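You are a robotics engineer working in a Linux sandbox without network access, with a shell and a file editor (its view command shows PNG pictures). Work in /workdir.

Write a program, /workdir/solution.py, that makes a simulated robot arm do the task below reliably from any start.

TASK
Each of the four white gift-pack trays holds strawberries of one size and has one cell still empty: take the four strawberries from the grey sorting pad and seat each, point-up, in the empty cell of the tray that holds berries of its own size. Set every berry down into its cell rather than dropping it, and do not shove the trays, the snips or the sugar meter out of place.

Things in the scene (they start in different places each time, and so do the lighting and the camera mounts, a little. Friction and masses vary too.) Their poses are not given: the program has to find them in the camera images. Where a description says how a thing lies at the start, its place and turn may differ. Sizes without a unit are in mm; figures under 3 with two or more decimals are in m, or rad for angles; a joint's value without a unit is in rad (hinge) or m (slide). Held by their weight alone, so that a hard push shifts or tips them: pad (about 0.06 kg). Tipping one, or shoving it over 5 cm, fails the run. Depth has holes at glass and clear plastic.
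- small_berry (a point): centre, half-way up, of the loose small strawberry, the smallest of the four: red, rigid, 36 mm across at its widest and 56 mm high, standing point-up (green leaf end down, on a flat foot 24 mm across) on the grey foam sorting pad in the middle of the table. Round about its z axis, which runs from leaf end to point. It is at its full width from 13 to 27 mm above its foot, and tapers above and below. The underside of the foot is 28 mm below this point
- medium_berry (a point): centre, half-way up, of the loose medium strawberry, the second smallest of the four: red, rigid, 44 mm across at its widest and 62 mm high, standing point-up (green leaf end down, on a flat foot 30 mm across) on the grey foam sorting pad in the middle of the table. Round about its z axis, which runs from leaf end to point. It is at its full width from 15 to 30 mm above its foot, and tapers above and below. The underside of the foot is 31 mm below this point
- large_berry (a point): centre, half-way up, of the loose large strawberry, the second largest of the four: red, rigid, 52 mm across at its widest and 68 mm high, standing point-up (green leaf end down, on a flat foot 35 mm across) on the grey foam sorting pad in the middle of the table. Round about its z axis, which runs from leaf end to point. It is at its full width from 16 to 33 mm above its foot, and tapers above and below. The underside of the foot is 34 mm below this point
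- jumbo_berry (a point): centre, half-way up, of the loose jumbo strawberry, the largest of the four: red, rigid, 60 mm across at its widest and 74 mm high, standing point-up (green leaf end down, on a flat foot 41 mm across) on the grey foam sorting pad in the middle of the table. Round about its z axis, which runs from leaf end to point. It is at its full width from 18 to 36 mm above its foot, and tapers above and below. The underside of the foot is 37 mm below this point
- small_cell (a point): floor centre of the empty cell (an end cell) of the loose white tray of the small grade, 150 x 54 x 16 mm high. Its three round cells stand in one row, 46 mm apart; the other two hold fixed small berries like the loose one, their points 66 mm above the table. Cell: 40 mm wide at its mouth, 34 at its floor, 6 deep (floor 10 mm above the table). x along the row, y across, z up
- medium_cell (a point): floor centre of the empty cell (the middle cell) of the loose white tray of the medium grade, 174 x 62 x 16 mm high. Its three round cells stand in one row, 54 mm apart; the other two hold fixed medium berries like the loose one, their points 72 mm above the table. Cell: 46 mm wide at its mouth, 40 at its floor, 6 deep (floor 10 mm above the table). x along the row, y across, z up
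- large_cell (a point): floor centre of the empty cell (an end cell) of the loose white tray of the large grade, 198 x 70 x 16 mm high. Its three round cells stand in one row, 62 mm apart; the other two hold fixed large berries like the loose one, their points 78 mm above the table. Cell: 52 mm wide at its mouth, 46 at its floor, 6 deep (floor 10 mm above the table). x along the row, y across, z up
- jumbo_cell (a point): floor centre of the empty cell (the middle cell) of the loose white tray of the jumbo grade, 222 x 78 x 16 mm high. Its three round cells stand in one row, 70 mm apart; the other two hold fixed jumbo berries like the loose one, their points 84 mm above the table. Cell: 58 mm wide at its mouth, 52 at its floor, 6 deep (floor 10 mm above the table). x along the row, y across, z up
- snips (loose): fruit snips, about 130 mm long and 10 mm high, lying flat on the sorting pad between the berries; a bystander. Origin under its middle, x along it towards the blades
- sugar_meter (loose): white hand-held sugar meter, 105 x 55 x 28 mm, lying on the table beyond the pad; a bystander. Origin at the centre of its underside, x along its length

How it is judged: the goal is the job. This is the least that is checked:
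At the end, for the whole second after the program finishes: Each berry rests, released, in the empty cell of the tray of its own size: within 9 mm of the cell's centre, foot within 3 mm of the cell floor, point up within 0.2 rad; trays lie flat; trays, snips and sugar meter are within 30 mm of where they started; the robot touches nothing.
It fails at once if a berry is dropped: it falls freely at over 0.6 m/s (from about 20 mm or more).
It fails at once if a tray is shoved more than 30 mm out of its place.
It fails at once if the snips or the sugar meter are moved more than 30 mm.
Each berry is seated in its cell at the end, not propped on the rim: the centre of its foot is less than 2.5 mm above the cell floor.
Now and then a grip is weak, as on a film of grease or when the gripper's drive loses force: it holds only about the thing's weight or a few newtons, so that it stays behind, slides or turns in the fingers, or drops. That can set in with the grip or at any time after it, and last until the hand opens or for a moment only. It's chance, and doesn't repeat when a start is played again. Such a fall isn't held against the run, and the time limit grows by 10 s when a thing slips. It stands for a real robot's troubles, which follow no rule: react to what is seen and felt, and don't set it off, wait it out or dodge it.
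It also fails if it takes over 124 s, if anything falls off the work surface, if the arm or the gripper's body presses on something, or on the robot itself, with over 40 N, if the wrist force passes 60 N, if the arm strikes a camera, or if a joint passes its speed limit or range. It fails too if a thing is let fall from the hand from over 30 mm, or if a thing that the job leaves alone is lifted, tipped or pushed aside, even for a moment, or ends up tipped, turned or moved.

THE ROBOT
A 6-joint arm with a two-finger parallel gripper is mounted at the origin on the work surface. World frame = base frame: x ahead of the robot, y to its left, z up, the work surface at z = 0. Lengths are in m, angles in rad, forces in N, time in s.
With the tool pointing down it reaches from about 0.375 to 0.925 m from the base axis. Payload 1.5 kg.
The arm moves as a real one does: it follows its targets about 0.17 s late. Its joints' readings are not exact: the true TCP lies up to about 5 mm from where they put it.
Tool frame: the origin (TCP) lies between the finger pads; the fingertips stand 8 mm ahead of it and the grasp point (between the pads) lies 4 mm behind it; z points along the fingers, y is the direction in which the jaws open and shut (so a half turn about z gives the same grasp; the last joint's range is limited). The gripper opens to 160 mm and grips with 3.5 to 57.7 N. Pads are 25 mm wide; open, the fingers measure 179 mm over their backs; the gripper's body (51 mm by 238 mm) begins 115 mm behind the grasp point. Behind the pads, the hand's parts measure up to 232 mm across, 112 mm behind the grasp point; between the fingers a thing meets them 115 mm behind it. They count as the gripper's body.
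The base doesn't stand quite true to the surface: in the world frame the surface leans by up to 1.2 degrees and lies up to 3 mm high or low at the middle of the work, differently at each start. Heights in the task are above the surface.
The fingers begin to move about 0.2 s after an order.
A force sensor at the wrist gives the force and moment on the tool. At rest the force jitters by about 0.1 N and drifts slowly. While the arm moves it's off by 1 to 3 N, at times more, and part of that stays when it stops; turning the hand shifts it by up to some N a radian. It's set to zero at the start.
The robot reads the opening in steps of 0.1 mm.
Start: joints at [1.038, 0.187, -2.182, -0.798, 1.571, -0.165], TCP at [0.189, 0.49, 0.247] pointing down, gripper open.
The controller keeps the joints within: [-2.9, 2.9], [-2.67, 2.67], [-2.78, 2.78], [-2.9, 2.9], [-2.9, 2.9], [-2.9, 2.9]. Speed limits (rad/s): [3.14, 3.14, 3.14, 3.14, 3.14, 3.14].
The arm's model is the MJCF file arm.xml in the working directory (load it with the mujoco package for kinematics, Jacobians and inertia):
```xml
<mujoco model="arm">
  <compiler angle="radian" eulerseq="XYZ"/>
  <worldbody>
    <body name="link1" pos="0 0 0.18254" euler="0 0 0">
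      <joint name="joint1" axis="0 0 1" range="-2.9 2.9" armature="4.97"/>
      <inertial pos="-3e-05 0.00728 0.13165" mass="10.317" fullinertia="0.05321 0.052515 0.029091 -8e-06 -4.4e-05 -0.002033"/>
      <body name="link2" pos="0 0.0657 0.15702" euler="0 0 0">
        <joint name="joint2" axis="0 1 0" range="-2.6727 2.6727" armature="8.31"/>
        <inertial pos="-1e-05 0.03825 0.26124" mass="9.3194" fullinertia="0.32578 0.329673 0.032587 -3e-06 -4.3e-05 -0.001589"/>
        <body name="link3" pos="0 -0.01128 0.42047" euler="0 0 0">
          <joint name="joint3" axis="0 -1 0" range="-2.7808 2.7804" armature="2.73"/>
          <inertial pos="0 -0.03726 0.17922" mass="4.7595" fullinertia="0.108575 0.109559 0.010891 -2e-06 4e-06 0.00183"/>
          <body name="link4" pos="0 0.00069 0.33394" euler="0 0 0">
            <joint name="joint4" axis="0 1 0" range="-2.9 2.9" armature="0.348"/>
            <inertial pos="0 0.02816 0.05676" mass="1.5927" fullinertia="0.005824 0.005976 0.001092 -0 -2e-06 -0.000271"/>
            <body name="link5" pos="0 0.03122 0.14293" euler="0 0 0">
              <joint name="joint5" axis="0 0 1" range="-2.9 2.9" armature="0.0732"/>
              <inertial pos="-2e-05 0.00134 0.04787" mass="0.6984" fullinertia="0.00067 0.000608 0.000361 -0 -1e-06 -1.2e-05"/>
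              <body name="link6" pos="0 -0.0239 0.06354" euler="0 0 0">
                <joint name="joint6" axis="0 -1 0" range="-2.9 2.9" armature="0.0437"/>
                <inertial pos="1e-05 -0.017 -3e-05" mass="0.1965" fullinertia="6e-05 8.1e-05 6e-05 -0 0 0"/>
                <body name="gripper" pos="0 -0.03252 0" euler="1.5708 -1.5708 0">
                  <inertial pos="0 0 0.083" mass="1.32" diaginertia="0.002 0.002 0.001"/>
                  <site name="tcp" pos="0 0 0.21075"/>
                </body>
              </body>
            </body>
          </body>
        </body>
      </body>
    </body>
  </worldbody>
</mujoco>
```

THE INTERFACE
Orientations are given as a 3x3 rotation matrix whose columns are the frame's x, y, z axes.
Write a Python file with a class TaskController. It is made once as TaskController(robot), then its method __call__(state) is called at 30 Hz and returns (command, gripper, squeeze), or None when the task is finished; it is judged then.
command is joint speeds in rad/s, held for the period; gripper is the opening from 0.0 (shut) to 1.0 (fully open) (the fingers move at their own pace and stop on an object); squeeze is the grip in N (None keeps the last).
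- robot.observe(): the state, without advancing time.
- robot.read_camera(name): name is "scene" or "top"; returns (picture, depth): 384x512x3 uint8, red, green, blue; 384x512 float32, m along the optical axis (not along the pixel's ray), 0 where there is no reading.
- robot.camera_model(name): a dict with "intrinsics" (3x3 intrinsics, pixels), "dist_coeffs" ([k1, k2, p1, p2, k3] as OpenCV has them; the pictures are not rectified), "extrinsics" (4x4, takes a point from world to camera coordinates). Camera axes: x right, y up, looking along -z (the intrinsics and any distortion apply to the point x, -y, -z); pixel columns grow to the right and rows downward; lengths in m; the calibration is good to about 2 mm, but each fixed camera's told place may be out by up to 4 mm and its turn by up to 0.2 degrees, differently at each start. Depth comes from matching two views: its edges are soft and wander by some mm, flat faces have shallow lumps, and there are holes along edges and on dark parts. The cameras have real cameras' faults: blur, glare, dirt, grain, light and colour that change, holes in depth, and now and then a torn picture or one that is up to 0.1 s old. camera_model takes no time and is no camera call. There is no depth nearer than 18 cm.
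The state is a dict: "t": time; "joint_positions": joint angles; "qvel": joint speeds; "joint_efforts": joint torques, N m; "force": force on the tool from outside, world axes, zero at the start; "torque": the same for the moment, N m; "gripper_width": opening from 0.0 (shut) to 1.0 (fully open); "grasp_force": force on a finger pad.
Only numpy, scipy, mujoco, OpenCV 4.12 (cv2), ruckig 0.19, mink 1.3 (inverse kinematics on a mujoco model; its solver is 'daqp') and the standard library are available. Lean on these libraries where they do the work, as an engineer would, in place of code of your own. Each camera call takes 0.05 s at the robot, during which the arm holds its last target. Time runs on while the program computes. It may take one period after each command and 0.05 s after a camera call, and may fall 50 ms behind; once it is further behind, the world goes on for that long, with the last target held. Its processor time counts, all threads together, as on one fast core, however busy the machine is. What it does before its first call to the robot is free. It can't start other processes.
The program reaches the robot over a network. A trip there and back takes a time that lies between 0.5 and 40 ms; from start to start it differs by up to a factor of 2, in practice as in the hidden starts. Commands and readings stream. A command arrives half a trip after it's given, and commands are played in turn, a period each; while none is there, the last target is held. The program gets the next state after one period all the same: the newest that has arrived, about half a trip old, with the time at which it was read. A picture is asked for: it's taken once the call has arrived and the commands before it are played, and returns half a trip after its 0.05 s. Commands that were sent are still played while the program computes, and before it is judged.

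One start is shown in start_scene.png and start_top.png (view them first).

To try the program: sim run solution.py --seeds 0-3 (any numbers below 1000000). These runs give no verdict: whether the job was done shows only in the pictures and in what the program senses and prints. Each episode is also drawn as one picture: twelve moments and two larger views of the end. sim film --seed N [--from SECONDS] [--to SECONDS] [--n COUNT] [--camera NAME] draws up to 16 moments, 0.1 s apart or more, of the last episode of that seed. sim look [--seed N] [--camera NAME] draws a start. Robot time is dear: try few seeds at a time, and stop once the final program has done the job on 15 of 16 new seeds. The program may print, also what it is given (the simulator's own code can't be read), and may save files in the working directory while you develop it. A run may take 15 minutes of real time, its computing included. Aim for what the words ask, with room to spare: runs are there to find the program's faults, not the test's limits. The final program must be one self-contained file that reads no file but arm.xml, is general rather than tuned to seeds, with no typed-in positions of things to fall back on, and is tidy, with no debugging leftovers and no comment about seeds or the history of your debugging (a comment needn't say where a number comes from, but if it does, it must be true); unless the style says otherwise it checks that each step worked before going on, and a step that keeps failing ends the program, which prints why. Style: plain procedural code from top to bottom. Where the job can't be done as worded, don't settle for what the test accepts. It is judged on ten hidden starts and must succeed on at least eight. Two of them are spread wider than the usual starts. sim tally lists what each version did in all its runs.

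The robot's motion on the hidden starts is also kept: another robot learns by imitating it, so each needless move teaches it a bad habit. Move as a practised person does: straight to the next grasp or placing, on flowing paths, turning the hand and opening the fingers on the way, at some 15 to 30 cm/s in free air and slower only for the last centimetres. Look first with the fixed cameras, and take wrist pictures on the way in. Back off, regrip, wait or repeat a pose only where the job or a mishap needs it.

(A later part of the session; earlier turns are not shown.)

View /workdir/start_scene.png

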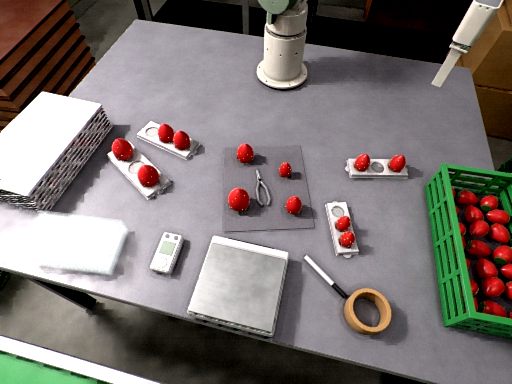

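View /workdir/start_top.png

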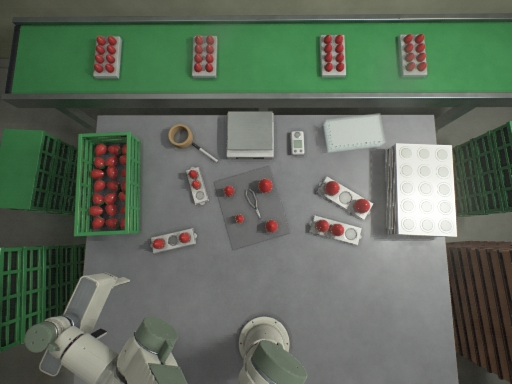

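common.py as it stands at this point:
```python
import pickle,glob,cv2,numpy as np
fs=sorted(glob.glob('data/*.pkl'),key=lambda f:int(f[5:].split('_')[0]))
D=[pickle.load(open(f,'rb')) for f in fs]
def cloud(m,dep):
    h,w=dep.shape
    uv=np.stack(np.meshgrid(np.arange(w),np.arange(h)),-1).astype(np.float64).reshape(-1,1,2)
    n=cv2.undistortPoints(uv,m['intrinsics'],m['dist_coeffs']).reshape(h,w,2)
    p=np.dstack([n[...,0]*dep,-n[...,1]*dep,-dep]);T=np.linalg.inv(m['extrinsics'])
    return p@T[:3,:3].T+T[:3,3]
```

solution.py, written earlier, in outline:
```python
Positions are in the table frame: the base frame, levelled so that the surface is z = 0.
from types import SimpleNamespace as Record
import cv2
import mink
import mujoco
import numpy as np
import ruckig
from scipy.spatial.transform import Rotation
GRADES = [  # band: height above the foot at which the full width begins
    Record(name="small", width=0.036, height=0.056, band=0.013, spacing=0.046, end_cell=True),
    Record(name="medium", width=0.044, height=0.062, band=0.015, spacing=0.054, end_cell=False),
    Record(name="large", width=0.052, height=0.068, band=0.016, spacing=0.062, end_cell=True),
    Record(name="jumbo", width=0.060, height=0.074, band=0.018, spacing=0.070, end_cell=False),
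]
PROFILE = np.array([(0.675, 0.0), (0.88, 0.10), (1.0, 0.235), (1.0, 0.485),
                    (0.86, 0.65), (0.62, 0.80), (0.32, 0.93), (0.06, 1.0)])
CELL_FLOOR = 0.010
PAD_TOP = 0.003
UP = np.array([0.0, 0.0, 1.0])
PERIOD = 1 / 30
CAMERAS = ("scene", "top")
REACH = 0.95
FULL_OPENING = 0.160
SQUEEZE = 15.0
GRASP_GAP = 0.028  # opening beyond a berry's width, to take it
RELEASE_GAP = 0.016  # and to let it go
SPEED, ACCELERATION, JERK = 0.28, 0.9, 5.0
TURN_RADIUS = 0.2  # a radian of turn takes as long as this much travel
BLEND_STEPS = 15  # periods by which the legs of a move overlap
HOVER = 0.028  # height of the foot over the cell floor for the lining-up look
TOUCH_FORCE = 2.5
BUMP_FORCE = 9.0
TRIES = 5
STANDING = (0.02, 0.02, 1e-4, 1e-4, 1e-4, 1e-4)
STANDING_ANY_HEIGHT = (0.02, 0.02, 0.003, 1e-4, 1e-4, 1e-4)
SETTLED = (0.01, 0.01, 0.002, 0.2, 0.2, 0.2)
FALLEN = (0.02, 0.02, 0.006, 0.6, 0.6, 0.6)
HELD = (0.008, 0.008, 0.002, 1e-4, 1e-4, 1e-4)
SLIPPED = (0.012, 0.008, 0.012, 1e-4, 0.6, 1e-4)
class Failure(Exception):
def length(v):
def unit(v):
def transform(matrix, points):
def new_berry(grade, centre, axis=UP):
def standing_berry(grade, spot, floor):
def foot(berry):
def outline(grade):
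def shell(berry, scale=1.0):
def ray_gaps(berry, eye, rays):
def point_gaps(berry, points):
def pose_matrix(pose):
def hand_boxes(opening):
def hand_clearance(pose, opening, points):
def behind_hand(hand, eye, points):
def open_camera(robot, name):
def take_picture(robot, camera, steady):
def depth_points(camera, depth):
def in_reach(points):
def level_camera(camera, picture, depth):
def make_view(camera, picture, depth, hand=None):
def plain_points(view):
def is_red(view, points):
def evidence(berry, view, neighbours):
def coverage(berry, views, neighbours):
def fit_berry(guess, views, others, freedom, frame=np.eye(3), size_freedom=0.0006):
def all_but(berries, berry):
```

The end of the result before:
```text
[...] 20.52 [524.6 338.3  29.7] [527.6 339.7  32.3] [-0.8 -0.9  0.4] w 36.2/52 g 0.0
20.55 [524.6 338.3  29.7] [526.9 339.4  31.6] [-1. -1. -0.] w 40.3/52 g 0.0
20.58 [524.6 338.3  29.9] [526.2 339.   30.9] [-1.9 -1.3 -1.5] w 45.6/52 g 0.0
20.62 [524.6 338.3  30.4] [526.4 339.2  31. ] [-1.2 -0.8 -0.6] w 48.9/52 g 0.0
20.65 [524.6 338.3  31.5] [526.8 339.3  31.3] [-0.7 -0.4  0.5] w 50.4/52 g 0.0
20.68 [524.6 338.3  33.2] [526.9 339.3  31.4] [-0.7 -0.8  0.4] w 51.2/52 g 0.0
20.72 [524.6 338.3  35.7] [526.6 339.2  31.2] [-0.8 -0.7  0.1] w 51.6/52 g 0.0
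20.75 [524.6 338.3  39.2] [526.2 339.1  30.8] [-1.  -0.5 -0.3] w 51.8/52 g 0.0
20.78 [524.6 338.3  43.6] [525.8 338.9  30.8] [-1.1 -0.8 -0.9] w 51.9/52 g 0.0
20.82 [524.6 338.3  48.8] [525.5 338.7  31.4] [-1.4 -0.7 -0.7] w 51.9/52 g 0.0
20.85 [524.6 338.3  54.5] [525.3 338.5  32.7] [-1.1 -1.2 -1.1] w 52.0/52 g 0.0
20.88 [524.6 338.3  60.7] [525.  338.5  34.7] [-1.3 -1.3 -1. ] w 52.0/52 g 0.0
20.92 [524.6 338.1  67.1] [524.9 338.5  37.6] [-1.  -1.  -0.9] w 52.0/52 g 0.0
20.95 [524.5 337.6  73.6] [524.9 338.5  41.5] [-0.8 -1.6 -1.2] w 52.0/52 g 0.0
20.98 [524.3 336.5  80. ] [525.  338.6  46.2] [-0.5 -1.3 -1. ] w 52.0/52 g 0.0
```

```bash
cd /workdir; cat > l2.py <<'E'
import pickle,sys,glob,numpy as np
np.set_printoptions(precision=1,suppress=True,linewidth=200)
import solution as S
for fn in sorted(glob.glob('runs/*.pkl')):
  L,P,w=pickle.load(open(fn,'rb'));w=S.Record(**w);w.arm=S.mink.Configuration(S.mujoco.MjModel.from_xml_path('arm.xml'));w.task=S.mink.FrameTask('tcp','site',1.,1.)
  print(fn,(L[0][0]['joint_positions']-[1.038, 0.187, -2.182, -0.798, 1.571, -0.165])*1000,(L[3][0]['joint_positions']-L[0][0]['joint_positions'])*1000)
  for i in range(1,len(L)):
    st,p,o=L[i]
    if st['grasp_force']>5>L[i-1][0]['grasp_force'] or abs(st['gripper_width']*160-o*160)<3<abs(L[i-1][0]['gripper_width']*160-o*160) and 0:
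        w.state=st;q=S.joints_for(w,L[i-1][1],st['joint_positions'],3);print('%.2f'%st['t'],p[:3]*1000,(S.measured_hand(w)[:3,3]-L[i-1][1][:3])*1000,(st['joint_positions']-q)*1000,st['joint_efforts'])
  Q=[];M=[];t=[]
  for st,p,o in L: Q.append(S.joints_for(w,p,st['joint_positions'],3));M.append(st['joint_positions']);t.append(st['t'])
  Q,M,t=map(np.array,(Q,M,t))
  for i in range(8,100,6): print('   ',round(t[i],2),(M[i]-Q[i-6])*1000,(Q[i-6]-Q[i-7])*1000)
E
python l2.py
```

```bash
cd /workdir; cat > t5.py <<'E'
from common import D
import solution as S,numpy as np
np.set_printoptions(precision=2,suppress=True,linewidth=200)
class R:
    def __init__(s,d,o):s.d=d;s.k={'scene':o,'top':o}
    def camera_model(s,n):return s.d[n+'_m']
    def read_camera(s,n):s.k[n]+=1;return s.d[n][s.k[n]-1]
W=[]
for d in D:
    w=S.Record(robot=R(d,0));S.survey(w);W.append((w,[S.make_view(c,*S.take_picture(w.robot,c,True)) for c in w.cameras]))
def stats(nv):
    r=[]
    for w,V in W:
        for b in w.berries:
            f=S.fit_berry(b,V[:nv],S.all_but(w.berries,b),S.SETTLED);u=S.unit((V[0].eye-b.centre)*[1,1,0]);v=np.cross(S.UP,u)
            r.append([f.axis@u,f.axis@v,*(1000*np.array([(f.centre-b.centre)@u,(f.centre-b.centre)@v,(f.centre-b.centre)[2]])),f.misfit])
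    print(nv,np.mean(r,0),np.std(r,0),abs(np.array(r)).max(0))
stats(1);stats(2)
E=[(b,V[0],S.evidence(b,V[0],[o for o in S.all_but(w.berries,b) if S.length(o.centre-b.centre)<.115])) for w,V in W for b in w.berries]
from scipy.optimize import least_squares
P0=S.PROFILE.copy()
def res(x):
    S.PROFILE=P0.copy();S.PROFILE[[1,4,5,6,7],0]+=x[:5]
    return np.concatenate([np.r_[S.ray_gaps(b,v.eye,r)[0]-v.camera.swell-x[5]/100,.2*(S.point_gaps(b,s)[0]-x[6]/100)]*1000 for b,v,(r,s) in E]+[x[:5]*100])
x=least_squares(res,np.zeros(7),loss='soft_l1',diff_step=None,max_nfev=10).x;res(x);print(x,S.PROFILE.T.round(3).tolist())
stats(1);stats(2)
pg=S.point_gaps
def pg2(b,p):
    g,n,l=pg(b,p);return g-x[6]/100,n,l
S.point_gaps=pg2;stats(1);stats(2)
E
python t5.py
```

```text
runs/1799215487_12204.pkl [-0.4  0.1 -7.5  6.1 -0.3 -0.2] [ 0.4  0.  -2.3 -8.1 -3.   1.4]
3.85 [446.2  94.2  30. ] [ 7.9 -0.1  3.4] [-0.4 -2.4  9.5 -5.5 -0.3  0.2] [  1.6 -41.9  -2.1  -5.9  -0.   -0.2]
10.44 [668.3  95.3  28. ] [6.7 0.4 5.2] [ 0.5 -2.   8.  -5.6 -0.   0.1] [ -3.4 -56.6  14.4  -5.9   0.   -0.2]
16.47 [665.2  17.5  25. ] [ 6.8 -0.6  5.1] [ 0.1 -1.9  8.1 -5.9 -0.1 -0. ] [  2.9 -55.8  13.8  -5.7  -0.1   0.2]
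22.96 [494.9 -16.9  27. ] [ 6.7 -1.1  3.6] [ 0.7 -2.6  7.7 -5.3  0.1  0.1] [ -3.3 -44.1   4.1  -5.9   0.1  -0.2]
    1.15 [-3.2 -0.7  5.   3.2  2.8 -1.4] [-1.  -0.3 -1.1 -0.8  0.   0. ]
    1.35 [ -5.3  -1.8   1.2 -10.5   0.9  -0.4] [-10.1  -2.8 -10.9  -8.3   0.1  -0.1]
    1.55 [-3.  -0.3  5.1 -7.5 -0.9 -0.7] [-17.8  -2.3 -15.8 -13.7   0.3  -1.6]
    1.75 [-2.2 -0.4  7.2 -6.1 -1.1 -0.8] [-19.5   0.6 -13.5 -14.3   0.3  -3.3]
    1.95 [-1.9 -1.3  8.4 -6.2 -1.  -0.6] [-20.8   3.9 -10.9 -15.    0.4  -4.6]
    2.15 [-1.6 -1.1  9.6 -5.8 -1.1 -0.2] [-21.6   7.3  -8.  -15.5   0.4  -5.4]
    2.35 [-1.2 -1.  10.7 -4.9 -1.1  0.4] [-21.7  10.3  -4.6 -15.    0.4  -5.5]
    2.55 [-0.8 -1.  11.8 -3.8 -1.1  1. ] [-21.1  12.1  -0.8 -13.    0.4  -4.9]
    2.75 [-0.4 -0.9 10.8 -2.8 -1.2  1.5] [-19.9  12.6   3.2  -9.5   0.4  -3.7]
    2.95 [  3.7   5.    9.5 -15.2  -1.9   2.2] [-15.   18.    4.8 -13.2   0.3  -1.7]
    3.15 [  3.6   2.7  10.5 -11.2  -1.8   1.4] [ -3.4  30.3   1.9 -28.4   0.1  -0.2]
    3.35 [-0.4 -5.5 11.7  5.6 -1.2  0.8] [  0.   22.7   2.8 -19.9  -0.    0. ]
    3.55 [-0.6 -4.8 10.2  3.1 -0.8  0.4] [ 0.   2.3  0.4 -1.9 -0.   0. ]
    3.75 [-0.5 -3.1 10.2 -4.8 -0.3  0.2] [ 0.  0.  0.  0. -0.  0.]
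    3.95 [-0.5 -2.   9.2 -6.8  0.   0.1] [-0.  0. -0. -0.  0. -0.]
    4.15 [-0.7 -5.   6.6  3.2  0.1  0. ] [-0.  -4.3 -0.8  3.6  0.  -0. ]
runs/1799215496_12202.pkl [-0.2  0.   0.4  6.1 -0.2 -0.2] [-0.1 -0.  -1.8 -6.4  0.3 -0.1]
3.93 [490.3  91.9  30. ] [ 3.2 -0.5  2.5] [-1.  -2.2  1.6 -5.6 -0.  -0.1] [  2.5 -42.8   2.2  -5.9   0.1  -0.1]
10.62 [653.  -73.7  27. ] [ 2.4 -0.7  2.7] [-0.1 -1.9  0.5 -6.  -0.2 -0.1] [  2.4 -54.6  13.7  -5.7  -0.1   0.1]
16.62 [644.3  55.5  25. ] [2.3 0.  2.6] [ 0.3 -2.1  0.3 -5.6 -0.2  0.1] [ -3.8 -54.   13.3  -5.9   0.2  -0.1]
23.48 [454.1 -23.3  28. ] [ 3.2 -0.8  2.7] [ 0.3 -2.8  1.5 -6.  -0.4  0. ] [ -3.5 -41.   -1.1  -5.5   0.2  -0.1]
    1.13 [-1.2 -0.5  0.9  2.  -0.3 -3. ] [-1.  -0.3 -1.  -0.7  0.  -1.1]
    1.33 [-6.4 -1.6 -4.8 -9.7  0.3 -9.1] [-10.5  -2.6  -9.8  -7.1   0.2 -10.8]
    1.53 [-4.  -0.2 -1.2 -6.9 -0.3 -4.7] [-18.1  -2.2 -13.7 -11.5   0.3 -18.7]
    1.73 [-3.1 -0.3  0.7 -5.6 -0.5 -2.7] [-19.5   0.5 -11.3 -11.6   0.3 -20. ]
    1.93 [-2.7 -1.4  1.7 -5.5 -0.5 -2.2] [-20.4   3.4  -8.6 -11.8   0.3 -20.9]
    2.13 [-2.4 -1.3  2.6 -5.2 -0.6 -1.8] [-20.7   6.2  -5.5 -11.5   0.3 -21.3]
    2.33 [-2.1 -1.1  3.5 -4.6 -0.6 -1.3] [-20.4   8.6  -2.2 -10.6   0.2 -21. ]
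    2.53 [-1.7 -1.   2.9 -3.9 -0.7 -0.8] [-19.5  10.3   1.3  -8.7   0.2 -20.1]
    2.73 [-1.4 -0.8  3.1 -3.1 -0.6 -0.4] [-18.2  11.1   4.8  -6.    0.2 -18.8]
    2.93 [-0.1  1.2  2.4 -7.2 -0.9  1.7] [-16.3  11.9   7.9  -3.7   0.1 -16.9]
    3.13 [  2.8   4.6   0.3 -17.2  -1.3   6.7] [ -7.6  22.1   4.  -18.    0.   -7.9]
    3.33 [-0.2 -0.4  2.8 -4.  -0.8  2.9] [ -0.1  24.6   0.8 -23.8   0.   -0.1]
    3.53 [-1.8 -5.8  2.6  6.7 -0.6 -0. ] [ 0.1  9.7  1.1 -8.5 -0.   0.1]
    3.73 [-1.9 -3.1  2.  -3.2 -0.2 -0.1] [-0.  0. -0. -0.  0. -0.]
    3.93 [-1.  -2.2  1.6 -5.6 -0.  -0.1] [ 0. -0.  0.  0. -0.  0.]
    4.13 [-0.4 -1.8  1.  -6.9 -0.4 -0.2] [-0.  -0.1 -0.   0.1  0.  -0. ]
```

```text
1 [-0.04  0.02 -0.01  0.09 -0.57  0.12] [0.03 0.03 0.39 0.27 0.49 0.04] [0.14 0.1  1.39 0.76 2.47 0.24]
2 [-0.02  0.01 -0.42  0.08 -1.07  0.13] [0.03 0.03 0.3  0.24 0.56 0.04] [0.11 0.09 1.13 0.59 2.73 0.31]
[ 0.05  0.    0.02  0.   -0.03 -0.04 -0.11] [[0.675, 0.934, 1.0, 1.0, 0.861, 0.637, 0.323, 0.031], [0.0, 0.1, 0.235, 0.485, 0.65, 0.8, 0.93, 1.0]]
1 [ 0.01  0.02 -0.31  0.1  -0.53  0.11] [0.03 0.03 0.41 0.29 0.48 0.04] [0.12 0.1  1.56 1.02 2.43 0.23]
2 [ 0.01  0.01 -0.37  0.09 -0.62  0.13] [0.03 0.03 0.32 0.26 0.53 0.04] [0.1  0.09 1.19 0.76 2.14 0.33]
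1 [0.02 0.02 0.24 0.1  0.05 0.1 ] [0.04 0.03 0.4  0.29 0.47 0.04] [0.12 0.11 1.27 1.   1.63 0.23]
2 [ 0.02  0.01 -0.12  0.09 -0.31  0.12] [0.03 0.03 0.31 0.26 0.52 0.04] [0.11 0.08 0.86 0.65 1.68 0.32]
```

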